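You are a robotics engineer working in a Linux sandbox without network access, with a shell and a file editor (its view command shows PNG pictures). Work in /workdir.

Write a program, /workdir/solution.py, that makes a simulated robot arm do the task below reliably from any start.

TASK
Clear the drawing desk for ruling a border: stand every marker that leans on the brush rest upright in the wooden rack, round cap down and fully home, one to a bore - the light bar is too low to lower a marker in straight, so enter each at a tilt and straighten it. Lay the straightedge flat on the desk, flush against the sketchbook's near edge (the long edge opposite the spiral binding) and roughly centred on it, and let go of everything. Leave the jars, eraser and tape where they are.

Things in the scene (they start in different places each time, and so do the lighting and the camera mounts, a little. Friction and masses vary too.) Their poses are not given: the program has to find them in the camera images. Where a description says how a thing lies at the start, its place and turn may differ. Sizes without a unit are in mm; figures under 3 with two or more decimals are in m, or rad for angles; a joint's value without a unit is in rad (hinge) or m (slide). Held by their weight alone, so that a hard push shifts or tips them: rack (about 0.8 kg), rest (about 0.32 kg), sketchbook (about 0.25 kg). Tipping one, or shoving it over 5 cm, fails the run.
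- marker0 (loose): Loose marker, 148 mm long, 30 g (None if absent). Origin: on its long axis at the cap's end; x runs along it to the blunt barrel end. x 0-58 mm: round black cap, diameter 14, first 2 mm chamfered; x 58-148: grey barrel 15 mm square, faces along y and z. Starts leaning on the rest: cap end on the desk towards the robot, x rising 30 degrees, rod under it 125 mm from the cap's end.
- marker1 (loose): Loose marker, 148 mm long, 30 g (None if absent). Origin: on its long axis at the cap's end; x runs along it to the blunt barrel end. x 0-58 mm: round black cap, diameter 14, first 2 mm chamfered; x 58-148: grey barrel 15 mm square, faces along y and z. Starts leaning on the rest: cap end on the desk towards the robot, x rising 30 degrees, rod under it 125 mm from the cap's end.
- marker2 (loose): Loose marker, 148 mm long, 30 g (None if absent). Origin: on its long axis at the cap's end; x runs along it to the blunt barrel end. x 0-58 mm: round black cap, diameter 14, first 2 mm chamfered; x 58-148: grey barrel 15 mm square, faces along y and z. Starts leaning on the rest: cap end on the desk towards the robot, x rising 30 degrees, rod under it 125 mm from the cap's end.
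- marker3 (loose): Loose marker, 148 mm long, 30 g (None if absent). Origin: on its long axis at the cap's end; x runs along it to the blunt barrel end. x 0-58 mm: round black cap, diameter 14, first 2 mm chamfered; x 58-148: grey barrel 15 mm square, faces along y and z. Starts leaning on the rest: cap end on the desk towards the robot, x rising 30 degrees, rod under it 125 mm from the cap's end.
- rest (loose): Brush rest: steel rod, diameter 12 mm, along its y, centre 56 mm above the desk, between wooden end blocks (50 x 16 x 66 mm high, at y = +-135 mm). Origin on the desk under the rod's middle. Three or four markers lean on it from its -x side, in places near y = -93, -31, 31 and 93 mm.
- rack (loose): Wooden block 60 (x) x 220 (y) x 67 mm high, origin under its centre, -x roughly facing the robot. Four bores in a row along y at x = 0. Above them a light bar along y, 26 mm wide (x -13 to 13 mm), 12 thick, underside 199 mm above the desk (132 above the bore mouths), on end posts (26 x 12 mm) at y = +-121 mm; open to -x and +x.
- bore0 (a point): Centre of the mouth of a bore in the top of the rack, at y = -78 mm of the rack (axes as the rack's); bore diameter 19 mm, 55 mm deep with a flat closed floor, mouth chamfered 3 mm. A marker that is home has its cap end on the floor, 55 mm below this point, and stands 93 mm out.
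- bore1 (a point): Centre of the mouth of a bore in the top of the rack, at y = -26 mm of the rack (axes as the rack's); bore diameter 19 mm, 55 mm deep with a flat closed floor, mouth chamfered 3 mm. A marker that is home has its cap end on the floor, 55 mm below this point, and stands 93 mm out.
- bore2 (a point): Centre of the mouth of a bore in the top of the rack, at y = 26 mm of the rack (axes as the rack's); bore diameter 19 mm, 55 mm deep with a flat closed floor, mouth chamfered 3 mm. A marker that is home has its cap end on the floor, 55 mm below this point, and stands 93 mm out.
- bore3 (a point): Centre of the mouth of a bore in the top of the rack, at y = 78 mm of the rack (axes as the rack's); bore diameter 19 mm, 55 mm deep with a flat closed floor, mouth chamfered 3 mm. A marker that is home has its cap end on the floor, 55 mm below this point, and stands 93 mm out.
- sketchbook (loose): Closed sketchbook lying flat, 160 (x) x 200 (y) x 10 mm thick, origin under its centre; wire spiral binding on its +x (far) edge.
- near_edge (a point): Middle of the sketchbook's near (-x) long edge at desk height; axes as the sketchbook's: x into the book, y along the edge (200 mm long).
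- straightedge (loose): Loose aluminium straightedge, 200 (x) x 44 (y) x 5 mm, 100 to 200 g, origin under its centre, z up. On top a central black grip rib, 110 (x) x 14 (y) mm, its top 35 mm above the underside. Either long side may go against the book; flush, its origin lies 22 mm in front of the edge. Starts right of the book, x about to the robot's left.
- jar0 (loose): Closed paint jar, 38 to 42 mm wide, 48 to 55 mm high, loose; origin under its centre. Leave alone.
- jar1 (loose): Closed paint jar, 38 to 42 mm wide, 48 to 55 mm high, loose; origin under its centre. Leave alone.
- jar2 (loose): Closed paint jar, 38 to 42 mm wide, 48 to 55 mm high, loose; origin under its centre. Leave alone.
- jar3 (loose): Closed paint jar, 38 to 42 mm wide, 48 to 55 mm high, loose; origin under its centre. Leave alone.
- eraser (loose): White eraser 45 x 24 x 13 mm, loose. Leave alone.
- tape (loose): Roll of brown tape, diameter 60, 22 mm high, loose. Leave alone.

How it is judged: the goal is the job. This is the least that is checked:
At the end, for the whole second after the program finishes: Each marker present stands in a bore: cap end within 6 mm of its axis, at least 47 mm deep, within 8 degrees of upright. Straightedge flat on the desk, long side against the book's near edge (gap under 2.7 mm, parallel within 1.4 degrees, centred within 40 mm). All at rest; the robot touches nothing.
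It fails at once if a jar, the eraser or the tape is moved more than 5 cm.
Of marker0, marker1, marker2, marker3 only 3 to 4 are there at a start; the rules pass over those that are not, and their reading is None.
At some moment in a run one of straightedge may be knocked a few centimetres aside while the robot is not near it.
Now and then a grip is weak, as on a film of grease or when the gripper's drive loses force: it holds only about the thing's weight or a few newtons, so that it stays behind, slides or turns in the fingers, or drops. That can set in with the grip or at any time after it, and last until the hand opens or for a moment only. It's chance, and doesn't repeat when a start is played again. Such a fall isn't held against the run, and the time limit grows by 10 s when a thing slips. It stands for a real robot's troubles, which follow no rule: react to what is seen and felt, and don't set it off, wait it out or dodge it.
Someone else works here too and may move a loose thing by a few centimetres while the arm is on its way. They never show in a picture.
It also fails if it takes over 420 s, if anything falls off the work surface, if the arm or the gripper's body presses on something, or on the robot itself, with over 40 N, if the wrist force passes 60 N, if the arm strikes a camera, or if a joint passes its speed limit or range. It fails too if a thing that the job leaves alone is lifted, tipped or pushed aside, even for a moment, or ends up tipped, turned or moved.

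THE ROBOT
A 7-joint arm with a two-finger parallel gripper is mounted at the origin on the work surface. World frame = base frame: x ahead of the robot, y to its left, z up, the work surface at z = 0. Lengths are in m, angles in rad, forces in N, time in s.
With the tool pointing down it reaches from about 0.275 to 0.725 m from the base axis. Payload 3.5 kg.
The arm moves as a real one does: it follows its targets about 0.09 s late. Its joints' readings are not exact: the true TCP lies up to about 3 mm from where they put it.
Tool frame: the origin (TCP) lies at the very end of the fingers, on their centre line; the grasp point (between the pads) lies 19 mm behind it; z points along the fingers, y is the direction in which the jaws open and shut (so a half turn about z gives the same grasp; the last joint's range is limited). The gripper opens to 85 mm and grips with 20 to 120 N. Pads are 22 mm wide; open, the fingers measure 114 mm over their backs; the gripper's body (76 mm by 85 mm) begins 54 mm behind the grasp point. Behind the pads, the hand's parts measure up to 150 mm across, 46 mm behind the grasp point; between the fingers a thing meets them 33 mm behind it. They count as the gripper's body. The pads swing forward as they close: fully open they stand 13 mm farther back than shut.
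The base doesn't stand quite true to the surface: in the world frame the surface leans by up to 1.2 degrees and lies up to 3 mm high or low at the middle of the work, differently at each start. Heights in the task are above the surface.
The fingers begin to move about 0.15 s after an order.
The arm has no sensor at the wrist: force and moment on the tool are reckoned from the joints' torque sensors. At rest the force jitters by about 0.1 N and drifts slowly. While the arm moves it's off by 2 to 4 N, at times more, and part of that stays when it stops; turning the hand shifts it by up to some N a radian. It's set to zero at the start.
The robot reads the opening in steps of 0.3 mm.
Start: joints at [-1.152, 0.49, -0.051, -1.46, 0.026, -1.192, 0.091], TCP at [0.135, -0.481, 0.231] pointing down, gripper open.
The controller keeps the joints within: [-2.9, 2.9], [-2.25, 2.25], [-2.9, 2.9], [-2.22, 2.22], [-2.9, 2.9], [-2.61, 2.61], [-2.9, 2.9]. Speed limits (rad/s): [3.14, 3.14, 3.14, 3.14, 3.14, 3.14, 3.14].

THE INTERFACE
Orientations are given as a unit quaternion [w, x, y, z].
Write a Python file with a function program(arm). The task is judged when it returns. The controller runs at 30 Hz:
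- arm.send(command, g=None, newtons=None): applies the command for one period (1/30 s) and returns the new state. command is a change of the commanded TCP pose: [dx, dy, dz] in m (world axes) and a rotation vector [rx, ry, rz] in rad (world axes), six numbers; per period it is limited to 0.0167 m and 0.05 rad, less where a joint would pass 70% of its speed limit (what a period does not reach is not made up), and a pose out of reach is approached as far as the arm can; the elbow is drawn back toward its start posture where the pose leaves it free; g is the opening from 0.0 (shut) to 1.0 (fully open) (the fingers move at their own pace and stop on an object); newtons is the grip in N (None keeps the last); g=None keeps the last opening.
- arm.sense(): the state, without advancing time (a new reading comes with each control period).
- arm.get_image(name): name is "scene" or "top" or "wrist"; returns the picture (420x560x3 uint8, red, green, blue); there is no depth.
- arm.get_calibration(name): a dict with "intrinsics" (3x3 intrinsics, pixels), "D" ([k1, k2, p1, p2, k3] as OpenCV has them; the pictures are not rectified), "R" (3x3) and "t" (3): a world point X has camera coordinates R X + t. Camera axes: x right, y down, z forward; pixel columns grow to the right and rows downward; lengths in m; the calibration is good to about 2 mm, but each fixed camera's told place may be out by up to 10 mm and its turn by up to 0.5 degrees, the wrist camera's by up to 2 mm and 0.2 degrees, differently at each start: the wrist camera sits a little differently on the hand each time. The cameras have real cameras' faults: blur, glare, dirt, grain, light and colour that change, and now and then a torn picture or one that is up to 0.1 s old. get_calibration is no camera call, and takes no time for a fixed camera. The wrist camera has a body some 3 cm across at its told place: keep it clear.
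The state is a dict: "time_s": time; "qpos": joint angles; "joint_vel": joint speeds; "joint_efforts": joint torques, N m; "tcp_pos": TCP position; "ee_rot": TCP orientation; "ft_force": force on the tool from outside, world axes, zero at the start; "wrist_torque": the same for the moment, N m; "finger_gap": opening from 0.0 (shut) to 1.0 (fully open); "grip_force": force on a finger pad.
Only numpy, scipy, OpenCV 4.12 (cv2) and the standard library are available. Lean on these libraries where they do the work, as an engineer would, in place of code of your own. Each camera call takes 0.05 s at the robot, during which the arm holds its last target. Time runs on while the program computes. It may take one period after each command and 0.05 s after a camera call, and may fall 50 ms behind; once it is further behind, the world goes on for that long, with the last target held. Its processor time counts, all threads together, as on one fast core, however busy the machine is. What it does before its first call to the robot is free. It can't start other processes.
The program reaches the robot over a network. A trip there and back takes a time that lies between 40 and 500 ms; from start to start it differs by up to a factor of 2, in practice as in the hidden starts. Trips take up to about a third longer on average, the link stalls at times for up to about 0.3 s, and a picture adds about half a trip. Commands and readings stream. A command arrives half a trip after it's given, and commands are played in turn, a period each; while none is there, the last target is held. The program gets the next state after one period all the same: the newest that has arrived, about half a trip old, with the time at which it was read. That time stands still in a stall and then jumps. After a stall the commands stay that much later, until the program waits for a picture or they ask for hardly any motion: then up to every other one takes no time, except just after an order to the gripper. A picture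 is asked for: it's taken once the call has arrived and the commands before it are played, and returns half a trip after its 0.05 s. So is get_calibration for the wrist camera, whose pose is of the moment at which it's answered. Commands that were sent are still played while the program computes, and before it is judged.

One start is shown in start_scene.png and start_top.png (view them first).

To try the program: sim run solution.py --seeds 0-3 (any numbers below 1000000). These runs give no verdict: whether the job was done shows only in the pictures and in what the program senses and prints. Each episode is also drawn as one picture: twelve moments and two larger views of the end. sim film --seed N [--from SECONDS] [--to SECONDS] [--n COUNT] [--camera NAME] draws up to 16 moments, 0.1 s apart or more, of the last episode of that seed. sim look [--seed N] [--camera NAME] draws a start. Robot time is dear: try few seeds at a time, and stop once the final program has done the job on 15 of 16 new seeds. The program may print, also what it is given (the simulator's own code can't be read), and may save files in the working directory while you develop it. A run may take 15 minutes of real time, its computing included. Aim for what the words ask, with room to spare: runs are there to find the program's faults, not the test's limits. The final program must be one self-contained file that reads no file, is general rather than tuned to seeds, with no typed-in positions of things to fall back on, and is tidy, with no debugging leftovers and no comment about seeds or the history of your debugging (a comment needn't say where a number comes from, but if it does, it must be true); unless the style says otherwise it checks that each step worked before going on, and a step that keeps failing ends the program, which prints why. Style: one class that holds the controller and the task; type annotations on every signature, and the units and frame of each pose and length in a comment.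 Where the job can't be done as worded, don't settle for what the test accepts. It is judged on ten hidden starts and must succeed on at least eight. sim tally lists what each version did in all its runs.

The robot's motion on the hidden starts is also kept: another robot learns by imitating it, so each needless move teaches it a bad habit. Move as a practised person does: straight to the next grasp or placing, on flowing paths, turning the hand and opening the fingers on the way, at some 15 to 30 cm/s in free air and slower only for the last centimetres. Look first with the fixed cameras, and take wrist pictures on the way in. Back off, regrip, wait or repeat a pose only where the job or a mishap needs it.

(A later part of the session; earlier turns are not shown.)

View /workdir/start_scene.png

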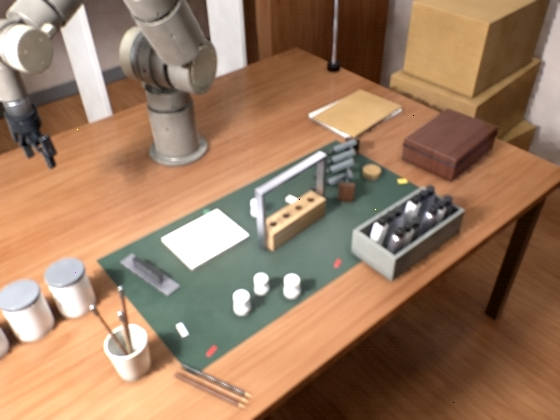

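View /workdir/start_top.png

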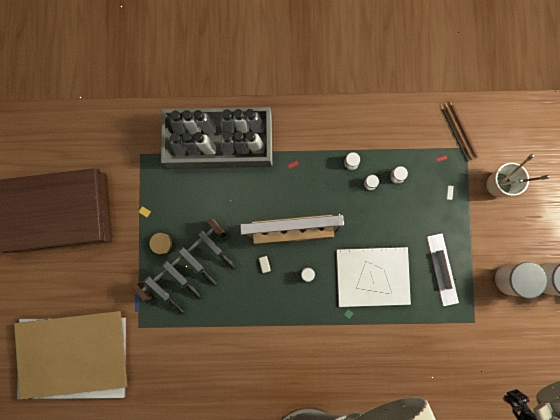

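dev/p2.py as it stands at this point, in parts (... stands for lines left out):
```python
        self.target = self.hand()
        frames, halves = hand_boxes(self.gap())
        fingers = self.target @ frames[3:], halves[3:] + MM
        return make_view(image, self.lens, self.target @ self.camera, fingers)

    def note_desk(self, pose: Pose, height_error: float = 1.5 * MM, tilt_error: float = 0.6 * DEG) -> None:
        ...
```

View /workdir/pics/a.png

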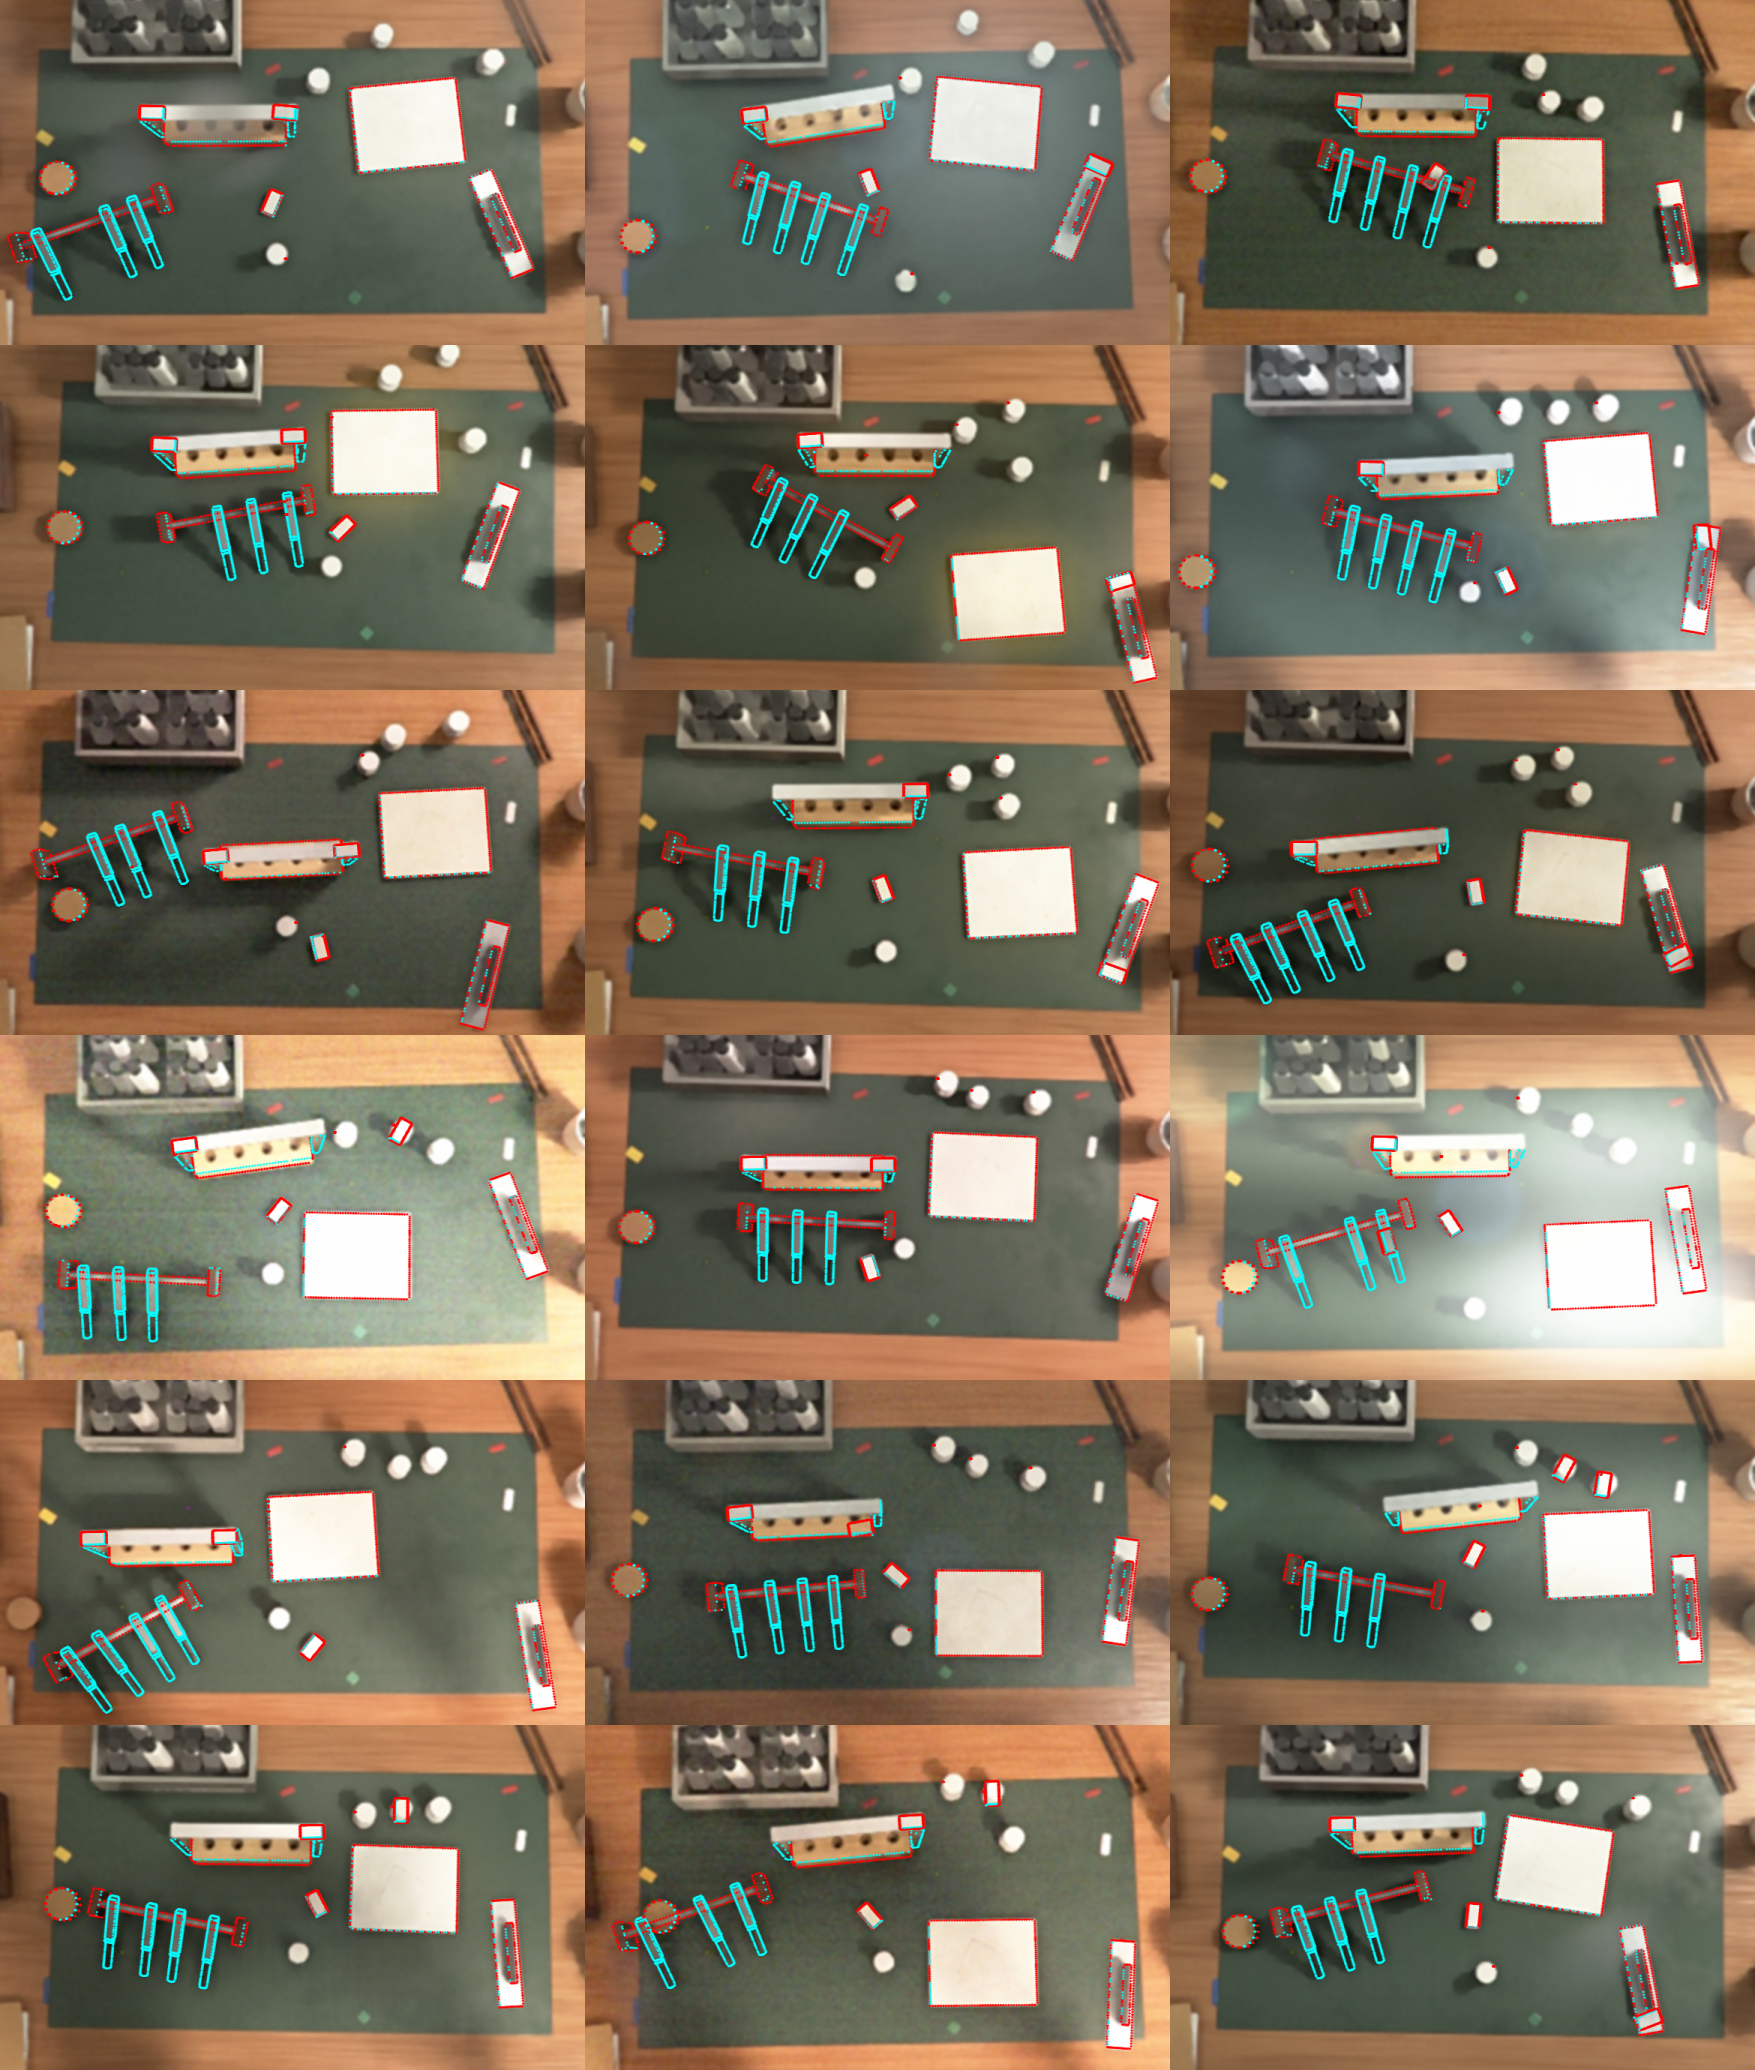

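```bash
cd /workdir; cat > dev/ed.py <<'E'
s=open('/workdir/solution.py').read()
def rep(a,b):
    global s
    assert s.count(a)==1,(s.count(a),a);s=s.replace(a,b)
def between(a,b,new):
    global s
    i=s.index(a);j=s.index(b,i);s=s[:i]+new+s[j:]
def save():open('/workdir/solution.py','w').write(s)
E
python3 - <<'E'
exec(open('dev/ed.py').read())
rep("rod((0, 0, 0), (0, 0, 54), 21, VAGUE), rod((0, 0, 51), (0, 0, 52), 20, LIGHT)","rod((0, 0, 0), (0, 0, 52), 20, VAGUE), rod((0, 0, 52), (0, 0, 53), 20, LIGHT)")
rep("share = weights.sum() / total","share = weights.sum() / (total + 1e-9)")
between("def seen_from_top(","# ------------",'''def seen_from_top(view: View, shape: Shape, swing: float, keep: int, left: float = 0.6) -> list[Match]:
    """Likely poses, best first, of a thing before the robot, up to y = `left` (m, world), that heads within
    `swing` (rad) of straight ahead. Three bands of the desk, seen at different slants, give `keep` each."""
    area = grid(0.87, 6 * MM)
    area = area[(area[:, 1] > -0.58) & (area[:, 1] < left)]
    poses = [turn("z", a) for a in np.arange(-swing, swing + DEG, 4 * DEG)]
    bands = [area[(area[:, 0] >= x) & (area[:, 0] < x + 0.16)] for x in (0.33, 0.49, 0.65)]
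    return distinct((refine(view, shape, pose, FIXED_HEIGHT, reaches=(4, 2, 2))
                     for band in bands for pose in search(view, shape, poses, band, 6 * MM, keep)), 15 * MM)


''')
x='''ON_DESK = 10, 10, 3, 0.5, 0.5, 5  # spread (mm, degrees) of a thing that stands on the desk
FIXED_HEIGHT = 10, 10, 0.2, 0.1, 0.1, 5  # the same where the picture says little about its height
'''
rep(x,"");rep("vision\n\ndef camera_pose","vision\n\n"+x+"\n\ndef camera_pose")
rep('''        self.clutter: list[Thing] = []  # the other things on the desk, once they are needed
''','''        self.book: Pose = np.eye(4)  # as last seen, world
        self.rule: Pose = np.eye(4)  # the straightedge as last seen, world
        self.jars: list[Pose] = []  # world
        self.clutter: list[Thing] = []  # the low things on the desk, mapped only once a marker has fallen
''')
between("    def survey(","    @staticmethod\n    def leaning",'''    def survey(self) -> None:
        """Find the things in the top camera's picture."""
        for _ in range(ATTEMPTS):
            view = self.overview = self.top_view()
            rack, book = seen_from_top(view, RACK_TOP, 24 * DEG, 2)[0], seen_from_top(view, BOOK, 20 * DEG, 1)[0]
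            rests = [(match, self.leaning_markers(view, match.pose))
                     for match in seen_from_top(view, REST, 48 * DEG, 2) if match.quality > 0.22]
            rests = [(rest, markers) for rest, markers in rests if len(markers) > 1]
            if rack.quality > 0.45 and book.quality > 0.35 and rests:
                rest, self.waiting = max(rests, key=lambda r: r[0].quality + 0.2 * len(r[1]))
                self.rack, self.rest, self.book = rack.pose, rest.pose, book.pose
                self.rule = seen_from_top(view, RULE, 44 * DEG, 2, book.pose[1, 3] - 0.08)[0].pose
                self.jars = [match.pose for match in seen_from_top(view, JAR, 0, 4)[:4] if match.quality > 0.6]
                return
        raise RuntimeError("the rack, the sketchbook or the rest with its markers is not in the top picture")

''')
rep("self.overview: View = self.top_view()","self.overview: View | None = None  # the top picture of the start")
rep("        self.view: View = self.overview  # the latest wrist picture, once there is one\n","")
rep('''        self.view = make_view(image, self.lens, self.target @ self.camera, fingers)
        return self.view''','''        return make_view(image, self.lens, self.target @ self.camera, fingers)''')
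rep('''            self.rack = self.on_desk(self.top_error @ self.rack)
''','''            self.rack, self.book, self.rule, *self.jars = (
                self.on_desk(self.top_error @ pose) for pose in (self.rack, self.book, self.rule, *self.jars))
''')
rep("                *self.clutter]","                *((JAR, pose) for pose in self.jars), *self.clutter]")
between("    def map_clutter(","    def route(",'''    def map_clutter(self) -> None:
        """Add the low things to the obstacles, as they were in the first top picture."""
        if not self.clutter:
            matches = [(shape, seen_from_top(self.overview, shape, swing, 2)[0])
                       for shape, swing in ((TAPE, 0), (ERASER, 88 * DEG))]
            self.clutter = [(shape, self.on_desk(self.top_error @ match.pose))
                            for shape, match in matches if match.quality > 0.55]

''')
between("        things = self.obstacles() + [(shape, self.on_desk(seen","        boxes = join","        things = self.obstacles() + [(BOOK, self.book), (RULE, self.rule)]\n")
between("    def see_rule(","    def run(",'''    def see_rule(self, view: View) -> bool:
        """Update the straightedge from a wrist picture; it may lie partly on the book."""
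        match = locate(view, RULE, self.on_desk(self.rule), 70 * MM, 30 * DEG, (10, 10, 5, 2, 1, 5))
        if match.quality < 0.4:
            return False
        flat = (inv(self.on_desk(match.pose)) @ match.pose)[2, 2] > np.cos(2.5 * DEG)
        self.rule = self.levelled(match.pose) if flat else match.pose
        return True

    def see_book(self, view: View, rule: Pose) -> bool:
        """Update the book from a wrist picture, looking past the straightedge at `rule` (world)."""
        match = locate(view, BOOK, self.on_desk(self.book), 70 * MM, 15 * DEG, ON_DESK, boxes_of(RULE, rule))
        if match.quality < 0.4:
            return False
        self.book = self.levelled(match.pose)
        return True

    def find_rule(self, anywhere: bool) -> None:
        """Go above the straightedge, which may have been moved a little or, if `anywhere`, far."""
        view = self.top_view()
        if anywhere:
            matches = seen_from_top(view, RULE, 88 * DEG, 2, self.rack[1, 3] - 0.12)[:3]
        else:
            matches = [locate(view, RULE, inv(self.top_error) @ self.rule, 70 * MM, 30 * DEG, FIXED_HEIGHT)]
        for place in [self.top_error @ match.pose for match in matches if match.quality > 0.3] + [self.rule]:
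            self.rule = self.on_desk(place)
            self.travel(self.rule @ shift(-0.01, 0, 0.135) @ DOWN)
            if any(self.see_rule(self.wrist_view()) for _ in range(2)):
                return
        if anywhere:
            raise RuntimeError("the straightedge cannot be found")
        self.find_rule_afresh()

    def find_rule_afresh(self) -> None:
        """Take the arm out of the top camera's way and search the whole desk for the straightedge."""
        self.travel(shift(*apply(self.rack, (-0.16, 0.08, 0.17))) @ DOWN)
        self.find_rule(True)

    def carries(self, start: Pose) -> Iterator[Plan]:
        """Ways to take the straightedge from the hand pose `start` (world) to just before the book."""
        places = [FLUSH @ turn("z", a) for a in (0, np.pi)]
        places.sort(key=lambda place: -(self.book @ place)[:3, 0] @ start[:3, 0])
        load = boxes_of(RULE, inv(RULE_GRIP))
        for place, height in itertools.product(places, (0.045, 0.085)):
            legs = lift(start, height) + [(self.book @ shift(-0.03, 0, height) @ place @ RULE_GRIP, FAST)]
            path = trajectory(start, legs + [(self.book @ place @ RULE_GRIP, FAST)])
            margin = min(rehearse(self.state["qpos"], path).room / ROOM,
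                         clearance(path[12:], HOLD_GAP, self.obstacles(), load) / (3 * CLEAR))
            yield SimpleNamespace(margin=margin, legs=legs, place=place)

    def place_rule(self, place: Pose) -> None:
        """Set the held straightedge down at `place` (book's frame), sliding it the last bit up to the book."""
        stages = [(-0.012, 0.022, FAST), (-0.008, 0.004, MEDIUM), (NUDGE, 0.002, 0.03), (NUDGE, 0, 0.02)]  # x, z, speed
        for _ in range(ATTEMPTS):
            view = self.wrist_view()
            if self.empty():
                return
            grip = self.see_held(view, RULE, RULE_GRIP)
            if grip is not None and self.see_book(view, self.target @ inv(grip)):
                self.note_desk(self.book)
                self.move([(self.book @ shift(x, 0, z) @ place @ grip, speed) for x, z, speed in stages],
                          carrying=True, force_limit=12)
                return
        raise RuntimeError("the sketchbook or the held straightedge cannot be seen")

    def is_flush(self) -> bool:
        """Whether the straightedge, as last seen, lies on the desk against the middle of the book's edge."""
        seen = inv(self.book) @ self.rule
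        gaps = FLUSH[0, 3] - apply(seen, [(-0.1, 0, 0), (0.1, 0, 0)])[:, 0]
        return np.abs(gaps).max() < 2.2 * MM and abs(seen[1, 3]) < 20 * MM and seen[2, 3] < 3.5 * MM

    def lay_rule(self) -> None:
        """Lay the straightedge flush against the book's near edge and let go of it."""
        self.find_rule(False)
        for _ in range(ATTEMPTS):
            goal = self.rule @ RULE_GRIP
            plan = first_good(self.carries(goal))
            if self.grasp(approach(goal)):
                if self.move(plan.legs, carrying=True):
                    self.place_rule(plan.place)
                elif not self.empty():
                    raise RuntimeError("the carried straightedge ran into something")
                self.rule = self.hand() @ inv(RULE_GRIP)
                self.release(OPEN_GAP)
                self.departure = [(shift(z=0.025) @ self.target, MEDIUM)]
            self.travel(self.on_desk(self.rule) @ shift(-0.01, 0, 0.115) @ DOWN)
            for _ in range(2):
                view = self.wrist_view()
                found = self.see_rule(view)
                if found and self.see_book(view, self.rule) and self.is_flush():
                    return
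            print("The straightedge is not flush; taking it again.")
            if not found:
                self.find_rule_afresh()
        raise RuntimeError("the straightedge could not be laid flush")

''')
rep("        if plan.margin <= 0:\n            raise RuntimeError(\"a marker lies","        if plan.margin <= -0.5:\n            raise RuntimeError(\"a marker lies")
rep("        if plan.margin <= 0:\n            plan = first_good(self.picks","        if plan.lookout is None or plan.margin <= -0.5:\n            plan = first_good(self.picks")
rep("if for_rack and plan.margin > 0:","if for_rack and plan.margin > -0.5:")
rep("            if margin > 0:\n","            if margin > -0.5:\n")
rep("if plan.margin <= 0 or tries","if plan.margin <= -1 or tries")
save()
h=open('dev/hook.py').read()
i=h.index("    def is_flush");j=h.index("    def see_stray")
h=h[:i]+'''    def is_flush(self):
        r=super().is_flush();d=inv(self.book)@self.rule;self.say('flush',r,(np.array([-0.102-apply(d,(x,0,0))[0] for x in(-.1,.1)]+list(d[1:3,3]))*1e3).round(1),np.array([f[2] for f in _L['fits']]).round(2));return r
'''+h[j:]
open('dev/hook.py','w').write(h)
E
export OMP_NUM_THREADS=1 OPENBLAS_NUM_THREADS=1; python3 dev/ttop.py | cut -c1-170; bash dev/go.sh 9-12
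```

```text
s00 3 rule [0.89 0.55 0.5 ] book [0.97 0.36] jar [0.86 0.76 0.54 0.51 0.51 0.49 0.49] tape [0.89 0.46] er [0.92 0.67 0.66 0.49] 1.31 0.88 1.17
s01 4 rule [0.92 0.58 0.44] book [0.96 0.38] jar [0.83 0.79 0.77 0.57 0.56 0.46 0.45] tape [0.66 0.44] er [0.88 0.6  0.53 0.45] 1.35 0.56 0.78
s02 4 rule [0.76 0.38 0.38] book [0.97 0.36] jar [0.84 0.75 0.67 0.67 0.54 0.47 0.45] tape [0.66 0.37] er [0.65 0.62 0.6  0.59] 0.99 0.56 0.76
s03 3 rule [0.88 0.56 0.3 ] book [0.94 0.32] jar [0.83 0.72 0.57 0.5  0.43 0.4  0.4 ] tape [0.8  0.37] er [0.92 0.63 0.56 0.51] 1.03 0.56 0.77
s04 3 rule [0.83 0.48 0.42] book [0.97 0.37] jar [0.79 0.78 0.75 0.7  0.46 0.46 0.42] tape [0.77 0.41] er [0.9  0.66 0.65 0.56] 0.89 0.5 0.7
s05 4 rule [0.76 0.47 0.36] book [0.96 0.19] jar [0.77 0.76 0.71 0.68 0.56 0.5  0.46] tape [0.72 0.39] er [0.91 0.61 0.59 0.52] 1.01 0.59 0.8
s06 3 rule [0.87 0.54 0.4 ] book [0.96 0.28] jar [0.69 0.63 0.5  0.47 0.43 0.4  0.39] tape [0.86 0.34] er [0.91 0.62 0.57 0.45] 0.94 0.48 0.71
s07 3 rule [0.73 0.47 0.33] book [0.97 0.47] jar [0.84 0.83 0.72 0.59 0.53 0.49 0.46] tape [0.89 0.42] er [0.93 0.63 0.63 0.61] 1.02 0.54 0.79
s08 4 rule [0.77 0.43 0.24] book [0.97 0.43] jar [0.85 0.85 0.77 0.76 0.58 0.46 0.42] tape [0.68 0.41] er [0.91 0.64 0.61 0.47] 0.95 0.52 0.68
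s09 3 rule [0.69 0.37 0.32] book [0.77 0.38] jar [0.95 0.79 0.72 0.68 0.59 0.48 0.44] tape [0.82 0.34] er [0.89 0.55 0.53 0.43] 0.92 0.53 0.72
s10 3 rule [0.7  0.4  0.37] book [0.97 0.34] jar [0.85 0.81 0.76 0.69 0.47 0.44 0.43] tape [0.8  0.36] er [0.91 0.67 0.63 0.59] 1.05 0.56 0.78
s11 3 rule [0.57 0.33 0.31] book [0.58 0.34] jar [0.91 0.7  0.68 0.6  0.5  0.48 0.46] tape [0.8  0.35] er [0.92 0.55 0.47 0.46] 0.95 0.53 0.73
s12 4 rule [0.85 0.47 0.31] book [0.95 0.43] jar [0.87 0.82 0.79 0.73 0.48 0.48 0.46] tape [0.31 0.3 ] er [0.94 0.64 0.62 0.54] 1.07 0.53 0.71
s13 4 rule [0.72 0.4  0.3 ] book [0.98 0.4 ] jar [0.84 0.79 0.76 0.65 0.6  0.45 0.43] tape [0.63 0.39] er [0.94 0.63 0.63 0.53] 0.95 0.47 0.64
s14 3 rule [0.68 0.38 0.35] book [0.92 0.48] jar [0.84 0.79 0.75 0.63 0.51 0.49 0.45] tape [0.68 0.34] er [0.93 0.57 0.53 0.47] 0.95 0.55 0.75
s15 4 rule [0.75 0.47 0.4 ] book [0.97 0.42] jar [0.8  0.74 0.74 0.69 0.52 0.45 0.44] tape [0.6  0.35] er [0.9  0.61 0.53 0.48] 1.06 0.54 0.73
s16 3 rule [0.67 0.33 0.33] book [0.94 0.37] jar [0.83 0.77 0.76 0.7  0.44 0.42 0.42] tape [0.73 0.41] er [0.93 0.62 0.55 0.48] 0.99 0.55 0.69
s17 3 rule [0.89 0.53 0.45] book [0.98 0.41] jar [0.87 0.86 0.8  0.73 0.63 0.47 0.46] tape [0.79 0.39] er [0.93 0.68 0.63 0.5 ] 0.91 0.48 0.6
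seed 9: ran (148.48 s, 14.89 s of it while the program computed)
  peaks (forces smoothed over 0.04 s; joint_speed as a share of its limit): {'wrist_N': 32.18, 'joint_speed': 0.54}; upsets: ['rack was moved 22 mm at 11.6 s', 'straightedge knocked at 46.0 s']
  printed:
    dir /workdir/runs/33155
       7.8 v2 grasp True gap 14.4 N 26 pitch 0 w 3 n 3
       9.8 v2 move True dF [3.3 3.  9.5] gap 14.4
      10.4 v3 held [ 0.7 -0.7  0.4  0.1 -0.2  0.1] [0.73]
      10.4 v3 rack True [ 0.5 -4.3  1.9 -0.3 -0.  -0.2] [0.76 0.47]
      12.3 v3 move False dF [ 7.9  3.  23.3] gap 14.4
      12.9 v4 held [-13.6  -0.   -0.3  -0.  -22.   -0. ] [-0.03  0.5   0.47  0.66  0.65]
      13.6 v5 held [-12.   -0.7  -2.   -0.  -22.1  -0. ] [-0.08  0.44  0.28  0.22  0.42]
      13.6 v5 seated False [ 1.4  1.9  0.3  0.2 -0.3 -0.9] -0.01
    A marker has not gone into its bore; backing out.
      16.3 v6 held [-14.6  -0.4  -4.   -0.  -24.2   0. ] [0.01 0.39 0.64 0.63 0.34]
      16.3 v6 rack True [-22.9  -9.2  -1.1  -0.2   0.4   0.9] [0.78 0.46]
       low margin entries 0.34
      17.9 v6 move False dF [ 7.8  2.7 19.1] gap 14.4
      18.5 v7 held [ 0.  -1.6  0.3 -0.1 -0.2 -0. ] [0.43 0.39 0.38 0.34 0.3 ]
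      18.5 v7 seated False [-1.9  0.7 -0.   0.3  1.5 -0.6] 0.68
    A marker has not gone into its bore; backing out.
      20.2 v7 move True dF [ 3.5  4.6 10.8] gap 14.4
      20.8 v8 held [ 0.1 -1.   0.4 -0.  -0.  -0. ] [0.48 0.54 0.35 0.34 0.37]
      20.8 v8 rack False [ 0.  0. -0.  0.  0.  0.] [0.07 0.04]
      21.6 v9 held [-0.4 -0.5  5.2 -0.   0.6 -0. ] [0.49 0.58 0.32 0.32 0.34]
      21.6 v9 rack False [ 0.  0. -0.  0.  0.  0.] [0.13 0.09]
      22.5 v10 held [-0.4 -0.5  5.  -0.   0.5 -0. ] [0.5  0.58 0.32 0.3  0.3 ]
      22.5 v10 rack False [ 0.  0. -0.  0.  0.  0.] [0.06 0.11]
    Laying a marker down for a new grip.
      28.9 v11 stray (array([ 0.318, -0.294,  0.012]), array([ 0.73 , -0.684,  0.005])) [0.59 0.45 0.35 0.31 0.3  0.29]
      32.3 v11 grasp True gap 14.1 N 24 pitch -30 w 2 n 3
      33.3 v11 move False dF [1.7 1.5 2.4] gap 0.0
    A marker has slipped out of the fingers.
      35.2 v12 stray (array([ 0.319, -0.297,  0.012]), array([ 0.728, -0.686,  0.005])) [0.65 0.46 0.35 0.29 0.29 0.26]
      38.6 v12 grasp True gap 14.1 N 23 pitch -30 w 2 n 3
      41.9 v13 held [ 3.9 -2.  -8.5  0.  -0.6 -0. ] [0.48 0.59 0.55 0.52 0.38]
      41.9 v13 rack False [ 0.  0. -0.  0.  0.  0.] [ 0.01 -0.04]
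      42.6 v14 held [ 1.4 -0.3  0.1  0.  -0.4 -0. ] [0.5  0.58 0.5  0.5  0.37]
      42.6 v14 rack False [ 0.  0. -0.  0.  0.  0.] [0.02 0.06]
      43.5 v15 held [ 4.7 -2.3 -9.7  0.  -0.7  0. ] [0.51 0.6  0.5  0.56 0.38]
      43.5 v15 rack False [ 0.  0. -0.  0.  0.  0.] [ 0.09 -0.  ]
      44.2 v16 held [  5.   -2.5 -10.6  -0.   -0.2  -0. ] [0.47 0.6  0.51 0.56 0.39]
      44.2 v16 rack False [ 0.  0. -0.  0.  0.  0.] [ 0.09 -0.01]
      45.0 v17 held [  5.   -2.5 -10.7  -0.   -0.1  -0. ] [0.49 0.59 0.49 0.56 0.39]
      45.0 v17 rack False [ 0.  0. -0.  0.  0.  0.] [ 0.04 -0.02]
    Laying a marker down for a new grip.
      50.9 v18 stray (array([ 0.298, -0.274,  0.012]), array([ 0.728, -0.685,  0.005])) [0.68 0.49 0.47 0.34 0.32 0.24]
      54.4 v18 grasp True gap 14.1 N 24 pitch -30 w 2 n 3
      57.5 v19 held [ 0.3 -0.6  0.1 -0.  -0.3 -0. ] [0.57]
      57.5 v19 rack False [ 0.  0. -0.  0.  0.  0.] [0.06 0.03]
      58.3 v20 held [ 0.4 -0.6  0.1 -0.  -0.3 -0. ] [0.63]
      58.3 v20 rack False [ 0.  0. -0.  0.  0.  0.] [0.04 0.04]
      58.9 v21 held [ 0.3 -0.6  0.1 -0.  -0.3 -0. ] [0.58]
      58.9 v21 rack False [ 0.  0. -0.  0.  0.  0.] [0.14 0.01]
      59.5 v22 held [ 0.2 -0.6  0.2 -0.  -0.3 -0. ] [0.59]
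      59.5 v22 rack False [ 0.  0. -0.  0.  0.  0.] [0.06 0.07]
      60.2 v23 held [ 0.3 -0.6  0.1 -0.  -0.3 -0. ] [0.58]
      60.2 v23 rack False [ 0.  0. -0.  0.  0.  0.] [ 0.2  -0.01]
    Laying a marker down for a new grip.
      66.0 v24 stray (array([ 0.3  , -0.277,  0.012]), array([ 0.738, -0.674,  0.005])) [0.65 0.52 0.32 0.23 0.22 0.21]
      69.6 v24 grasp True gap 14.1 N 24 pitch -30 w 2 n 3
      72.8 v25 held [ 0.2 -0.7  0.5 -0.1 -0.3 -0.1] [0.6]
      72.8 v25 rack False [ 0.  0. -0.  0.  0.  0.] [0.03 0.05]
      73.5 v26 held [ 0.1 -0.6  0.4 -0.1 -0.3 -0.1] [0.58]
      73.5 v26 rack False [ 0.  0. -0.  0.  0.  0.] [0.11 0.01]
      74.1 v27 held [ 0.1 -0.7  0.4 -0.1 -0.2 -0.1] [0.57]
      74.1 v27 rack False [ 0.  0. -0.  0.  0.  0.] [0.1  0.04]
      74.8 v28 held [ 0.1 -0.6  0.5 -0.1 -0.3 -0.1] [0.57]
      74.8 v28 rack False [ 0.  0. -0.  0.  0.  0.] [0.06 0.09]
      75.5 v29 held [ 0.1 -0.6  0.5 -0.1 -0.3 -0.1] [0.57]
      75.5 v29 rack False [ 0.  0. -0.  0.  0.  0.] [0.09 0.13]
    Laying a marker down for a new grip.
      81.3 v30 stray (array([ 0.301, -0.277,  0.012]), array([ 0.718, -0.696,  0.005])) [0.66 0.5  0.47 0.36 0.32 0.24]
      84.8 v30 grasp True gap 14.1 N 23 pitch -30 w 2 n 3
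      88.0 v31 held [ 0.2 -0.6  0.  -0.  -0.3 -0. ] [0.6]
      88.0 v31 rack False [ 0.  0. -0.  0.  0.  0.] [0.   0.08]
      88.7 v32 held [ 0.1 -0.6  0.1 -0.  -0.3 -0. ] [0.6]
      88.7 v32 rack False [ 0.  0. -0.  0.  0.  0.] [0.19 0.07]
      89.4 v33 held [ 0.1 -0.6  0.1 -0.  -0.3 -0. ] [0.6]
      89.4 v33 rack False [ 0.  0. -0.  0.  0.  0.] [0.11 0.02]
      90.1 v34 held [ 0.  -0.6  0.  -0.  -0.3 -0. ] [0.58]
      90.1 v34 rack False [ 0.  0. -0.  0.  0.  0.] [0.04 0.13]
      90.8 v35 held [ 0.1 -0.6  0.  -0.  -0.3 -0. ] [0.6]
      90.8 v35 rack False [ 0.  0. -0.  0.  0.  0.] [ 0.22 -0.  ]
    Laying a marker down for a new grip.
      96.6 v36 stray (array([ 0.3  , -0.278,  0.012]), array([ 0.739, -0.674,  0.005])) [0.65 0.48 0.46 0.32 0.27 0.23]
     100.3 v36 grasp True gap 14.1 N 24 pitch -30 w 2 n 3
     103.4 v37 held [ 0.3 -0.6  0.2 -0.  -0.4 -0.1] [0.61]
     103.4 v37 rack False [ 0.  0. -0.  0.  0.  0.] [0.07 0.03]
     104.0 v38 held [ 0.3 -0.6  0.2 -0.  -0.4 -0.1] [0.63]
     104.0 v38 rack False [ 0.  0. -0.  0.  0.  0.] [0.16 0.08]
     104.7 v39 held [ 0.2 -0.6  0.2 -0.  -0.3 -0.1] [0.61]
     104.7 v39 rack False [ 0.  0. -0.  0.  0.  0.] [0.15 0.05]
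     105.4 v40 held [ 0.2 -0.6  0.2 -0.  -0.4 -0.1] [0.6]
     105.4 v40 rack False [ 0.  0. -0.  0.  0.  0.] [ 0.13 -0.  ]
     106.1 v41 held [ 0.2 -0.6  0.2 -0.  -0.4 -0.1] [0.58]
     106.1 v41 rack False [ 0.  0. -0.  0.  0.  0.] [0.14 0.01]
    Laying a marker down for a new grip.
     111.9 v42 stray (array([ 0.301, -0.276,  0.012]), array([ 0.724, -0.69 ,  0.005])) [0.66 0.5  0.49 0.35 0.32 0.24]
     115.4 v42 grasp True gap 14.1 N 24 pitch -30 w 2 n 3
     116.3 v42 move False dF [2.  1.3 4.1] gap 0.0
    A marker has slipped out of the fingers.
     118.2 v43 stray (array([ 0.303, -0.28 ,  0.012]), array([ 0.722, -0.691,  0.005])) [0.65 0.49 0.48 0.37 0.34 0.32]
     121.6 v43 grasp True gap 14.1 N 24 pitch -30 w 2 n 3
     124.8 v44 held [  5.4  -2.4 -10.5   0.   -1.2   0. ] [0.39 0.58 0.52 0.44 0.45]
     124.8 v44 rack False [ 0.  0. -0.  0.  0.  0.] [ 0.15 -0.  ]
     125.6 v45 held [  4.9  -2.5 -10.4   0.   -0.4  -0. ] [0.43 0.53 0.5  0.47 0.47]
     125.6 v45 rack False [ 0.  0. -0.  0.  0.  0.] [ 0.04 -0.  ]
     126.5 v46 held [  5.3  -2.4 -10.3   0.   -1.2   0. ] [0.48 0.57 0.47 0.43 0.47]
     126.5 v46 rack False [ 0.  0. -0.  0.  0.  0.] [0.07 0.09]
     127.3 v47 held [  5.4  -2.6 -11.1  -0.   -0.3  -0. ] [0.48 0.56 0.51 0.55 0.48]
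     127.3 v47 rack False [ 0.  0. -0.  0.  0.  0.] [0.11 0.07]
     128.1 v48 held [  5.4  -2.6 -11.3  -0.   -0.3  -0. ] [0.44 0.58 0.49 0.54 0.49]
     128.1 v48 rack False [ 0.  0. -0.  0.  0.  0.] [0.07 0.07]
    Laying a marker down for a new grip.
     131.2 v48 move True dF [ 3.4 10.8  3.4] gap 14.1
     134.2 v49 stray (array([ 0.297, -0.274,  0.012]), array([ 0.735, -0.678,  0.005])) [0.68 0.51 0.5  0.36 0.32 0.27]
     137.7 v49 grasp True gap 14.1 N 24 pitch -30 w 2 n 3
     141.0 v50 held [ 0.3 -0.6  0.1 -0.  -0.3 -0.1] [0.57]
     141.0 v50 rack False [ 0.  0. -0.  0.  0.  0.] [0.03 0.07]
     141.7 v51 held [ 0.3 -0.6  0.2 -0.  -0.3 -0. ] [0.58]
     141.7 v51 rack False [ 0.  0. -0.  0.  0.  0.] [0.06 0.17]
     142.3 v52 held [ 0.2 -0.6  0.2 -0.  -0.2 -0.1] [0.55 0.61 0.59 0.52 0.43]
     142.3 v52 rack False [ 0.  0. -0.  0.  0.  0.] [0.03 0.2 ]
     143.2 v53 held [ 0.1 -0.6  0.3 -0.  -0.1 -0.1] [0.56]
     143.2 v53 rack False [ 0.  0. -0.  0.  0.  0.] [0.04 0.15]
     143.8 v54 held [ 0.2 -0.6  0.3 -0.  -0.3 -0. ] [0.56]
     143.8 v54 rack False [ 0.  0. -0.  0.  0.  0.] [0.16 0.03]
    Laying a marker down for a new grip.
     146.9 v54 Stopped a marker could not be put home
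seed 10: ran (60.18 s, 3.73 s of it while the program computed)
  peaks (forces smoothed over 0.04 s; joint_speed as a share of its limit): {'wrist_N': 37.97, 'joint_speed': 0.56}
  printed:
    dir /workdir/runs/7690
       7.9 v2 grasp True gap 14.4 N 27 pitch 0 w 3 n 3
      10.3 v3 held [ 1.1  1.5  0.4  0.1 -0.4  0.2] [0.67]
      10.3 v3 rack True [-1.7 -3.2  1.1  0.2  0.1 -0.2] [0.76 0.42]
      13.8 v4 held [-0.6 -0.2 -0.1  0.   0.6  0. ] [0.65]
      13.8 v4 seated True [-0.2 -1.1 -0.8  0.3  0.6  0.6] 0.67
      18.6 v5 grasp True gap 14.4 N 27 pitch 0 w 2 n 3
      21.0 v6 held [ 1.9  0.7 -1.9  0.1 -1.3  0.2] [0.42 0.62 0.46 0.65 0.62]
      21.0 v6 rack True [-1.1 -1.1 -0.3  0.2  0.5  0.2] [0.73 0.47]
      23.0 v6 move False dF [ 5.9  2.8 17. ] gap 14.4
      23.7 v7 held [ 0.5 -0.2  0.8 -0.1 -0.1 -0. ] [0.65]
      23.7 v7 seated False [-0.3  1.3  1.4  0.2  0.1  0.6] 0.62
    A marker has not gone into its bore; backing out.
      26.2 v8 held [ 0.2 -0.1  0.6 -0.1 -0.4 -0.1] [0.63]
      26.2 v8 rack True [ 1.9  2.8  1.2  0.1 -0.1  0.2] [0.71 0.43]
      29.7 v9 held [-0.2  0.2  0.3 -0.  -0.2 -0. ] [0.68]
      29.7 v9 seated True [-1.8 -1.6  0.8  0.3 -0.4  0.3] 0.78
      40.6 v14 grasp True gap 14.4 N 27 pitch 0 w 1 n 3
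      42.1 v14 move True dF [ 3.5  2.8 13.8] gap 14.4
      43.0 v15 held [-1.   0.6  3.8  0.  -1.1  0.1] [0.49 0.68 0.49 0.57 0.6 ]
      43.0 v15 rack True [-0.7 -1.2 -0.6  0.1 -0.1  0.1] [0.75 0.27]
      46.5 v16 held [-0.1 -0.1 -0.2  0.1  0.2 -0. ] [0.64]
      46.5 v16 seated True [ 0.  -0.1  0.1 -0.3 -0.4 -0.1] 0.72
      53.5 v18 grasp True gap 13.2 N 24 pitch 0 w 0 n 3
      55.3 v18 move True dF [ 2.9  6.5 15.9] gap 13.2
      56.0 v19 held [ 2.3  0.2 -1.4 -0.   0.6 -0.1] [0.9]
      57.9 v19 move False dF [15.7 10.1 38. ] gap 26.8
      58.5 v19 Stopped the hand ran into something in free air
seed 11: ran (52.47 s, 2.48 s of it while the program computed)
  peaks (forces smoothed over 0.04 s; joint_speed as a share of its limit): {'wrist_N': 26.76, 'joint_speed': 0.56}; upsets: ['straightedge knocked at 30.2 s']
  printed:
    dir /workdir/runs/31658
       7.7 v2 grasp True gap 14.4 N 26 pitch 0 w 3 n 3
      10.0 v3 held [ 0.9  0.  -1.   0.1 -0.2  0. ] [0.61]
      10.0 v3 rack True [ 0.8 -7.1 -0.3 -0.8 -0.6 -0.8] [0.77 0.4 ]
      13.4 v4 held [ 0.3 -0.2 -0.7  0.1  0.1  0. ] [0.66]
      13.4 v4 seated True [2.3 0.1 0.5 0.6 0.3 0.3] 0.78
      18.4 v5 grasp True gap 14.4 N 26 pitch 0 w 2 n 3
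      19.4 v5 move False dF [3.4 2.3 4.9] gap 0.3
    A marker has slipped out of the fingers.
      22.7 v6 grasp True gap 14.4 N 26 pitch 0 w 2 n 3
      24.4 v6 move True dF [ 4.   2.6 10.2] gap 14.4
      25.1 v7 held [ 0.4  0.1  0.   0.1 -0.3  0.1] [0.59]
      25.1 v7 rack True [ 0.3  0.9 -0.4  0.2  0.   0. ] [0.71 0.53]
      28.6 v8 held [-0.4 -0.1 -0.5  0.  -0.2  0. ] [0.68]
      28.6 v8 seated True [ 0.5  0.3  1.9  0.5 -0.3  0.5] 0.7
      31.3 v8 move True dF [ 8.3  3.6 12.3] gap 31.9
      33.7 v9 grasp True gap 14.4 N 26 pitch 0 w 1 n 3
      36.3 v10 held [-0.3 -0.1  3.   0.  -1.9  0. ] [0.51 0.61 0.59 0.48 0.16]
      36.3 v10 rack True [ 0.6 -0.5 -1.1  0.3 -0.2  0.1] [0.69 0.35]
      39.8 v11 held [ 0.2 -0.1  0.4 -0.  -0.7 -0. ] [0.63]
      39.8 v11 seated True [ 1.6  2.1  0.5 -0.2 -0.4  0. ] 0.73
      46.0 v13 grasp True gap 13.5 N 23 pitch 0 w 0 n 3
      47.8 v13 move True dF [ 2.7  4.1 13.7] gap 13.5
      48.5 v14 held [ 1.5  0.1 -0.4 -0.  -0.2 -0.1] [0.64]
      50.3 v14 move False dF [ 9.1  7.6 27.9] gap 25.2
      50.8 v14 Stopped the hand ran into something in free air
seed 12: stopped at 59.92 s: the force at the wrist passed 60 N (59.92 s, 3.09 s of it while the program computed)
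  peaks (forces smoothed over 0.04 s; joint_speed as a share of its limit): {'wrist_N': 61.48, 'joint_speed': 0.5}; upsets: ['straightedge knocked at 11.3 s']
  printed:
    dir /workdir/runs/12705
       7.4 v2 grasp True gap 14.4 N 26 pitch 0 w 4 n 4
       9.1 v2 move True dF [4.2 2.9 9.3] gap 14.4
       9.7 v3 held [ 1.   0.4 -0.2  0.  -0.3 -0. ] [0.55]
       9.7 v3 rack True [ 3.  -4.8  3.8 -0.2 -1.   0.1] [0.73 0.63]
      13.1 v4 held [ 0.1 -0.  -0.2  0.  -0.1 -0. ] [0.63]
      13.1 v4 seated True [-0.1 -0.5 -0.4  0.1  0.1  0.3] 0.72
      17.8 v5 grasp True gap 14.4 N 26 pitch 0 w 3 n 4
      19.5 v5 move True dF [ 4.   3.1 11.9] gap 14.4
      20.0 v6 held [ 1.6  0.1  0.5  0.  -0.4  0.1] [0.58]
      20.0 v6 rack True [ 0.3  0.1  0.7 -0.3  0.1 -0.2] [0.71 0.18]
      23.3 v7 held [-0.1 -0.   0.2 -0.  -0.4 -0. ] [0.64]
      23.3 v7 seated True [-1.3  0.7  1.6  0.1 -0.5  0.4] 0.74
      27.9 v8 grasp True gap 14.4 N 26 pitch 1 w 2 n 4
      30.2 v9 held [ 0.8  0.2 -0.2  0.1 -0.4  0.1] [0.63]
      30.2 v9 rack True [-0.5  0.5 -0.3  0.2  0.1  0.2] [0.72 0.32]
      33.6 v10 held [-0.4 -0.1  0.1 -0.  -0.2  0. ] [0.59]
      33.6 v10 seated True [ 0.1  1.6 -0.2 -0.2 -0.5  0.1] 0.72
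      38.6 v11 grasp True gap 14.4 N 26 pitch 1 w 1 n 4
      40.8 v12 held [ 0.6 -0.1  0.7  0.  -0.1  0.1] [0.63]
      40.8 v12 rack True [-0.2 -0.4 -0.3 -0.1 -0.3  0. ] [0.72 0.39]
      44.1 v13 held [-0.  -0.4 -0.2  0.   0.1  0. ] [0.51 0.52 0.49 0.58 0.37]
      44.1 v13 seated True [-0.4  1.6 -0.6 -0.2  0.6 -0. ] 0.67
       low margin carries -0.31
      51.4 v15 grasp True gap 13.2 N 24 pitch 1 w 0 n 4
      52.2 v15 move False dF [1.7 2.9 8.3] gap 0.0
    The straightedge is not flush; taking it again.
       low margin carries -0.42
      56.1 v17 grasp True gap 13.2 N 23 pitch 1 w 0 n 4
      58.4 v17 move True dF [ 4.4  4.5 10.2] gap 13.2
      59.0 v18 held [ 0.2  0.6 -0.5  0.  -0.  -0.1] [0.68]
      59.8 v18 move False dF [ 1.9  3.6 35.2] gap 13.5
seed 9 drawn, picture: /workdir/pics/film_27_9.png
seed 10 drawn, picture: /workdir/pics/film_27_10.png
seed 11 drawn, picture: /workdir/pics/film_27_11.png
seed 12 drawn, picture: /workdir/pics/film_27_12.png
4 run
```

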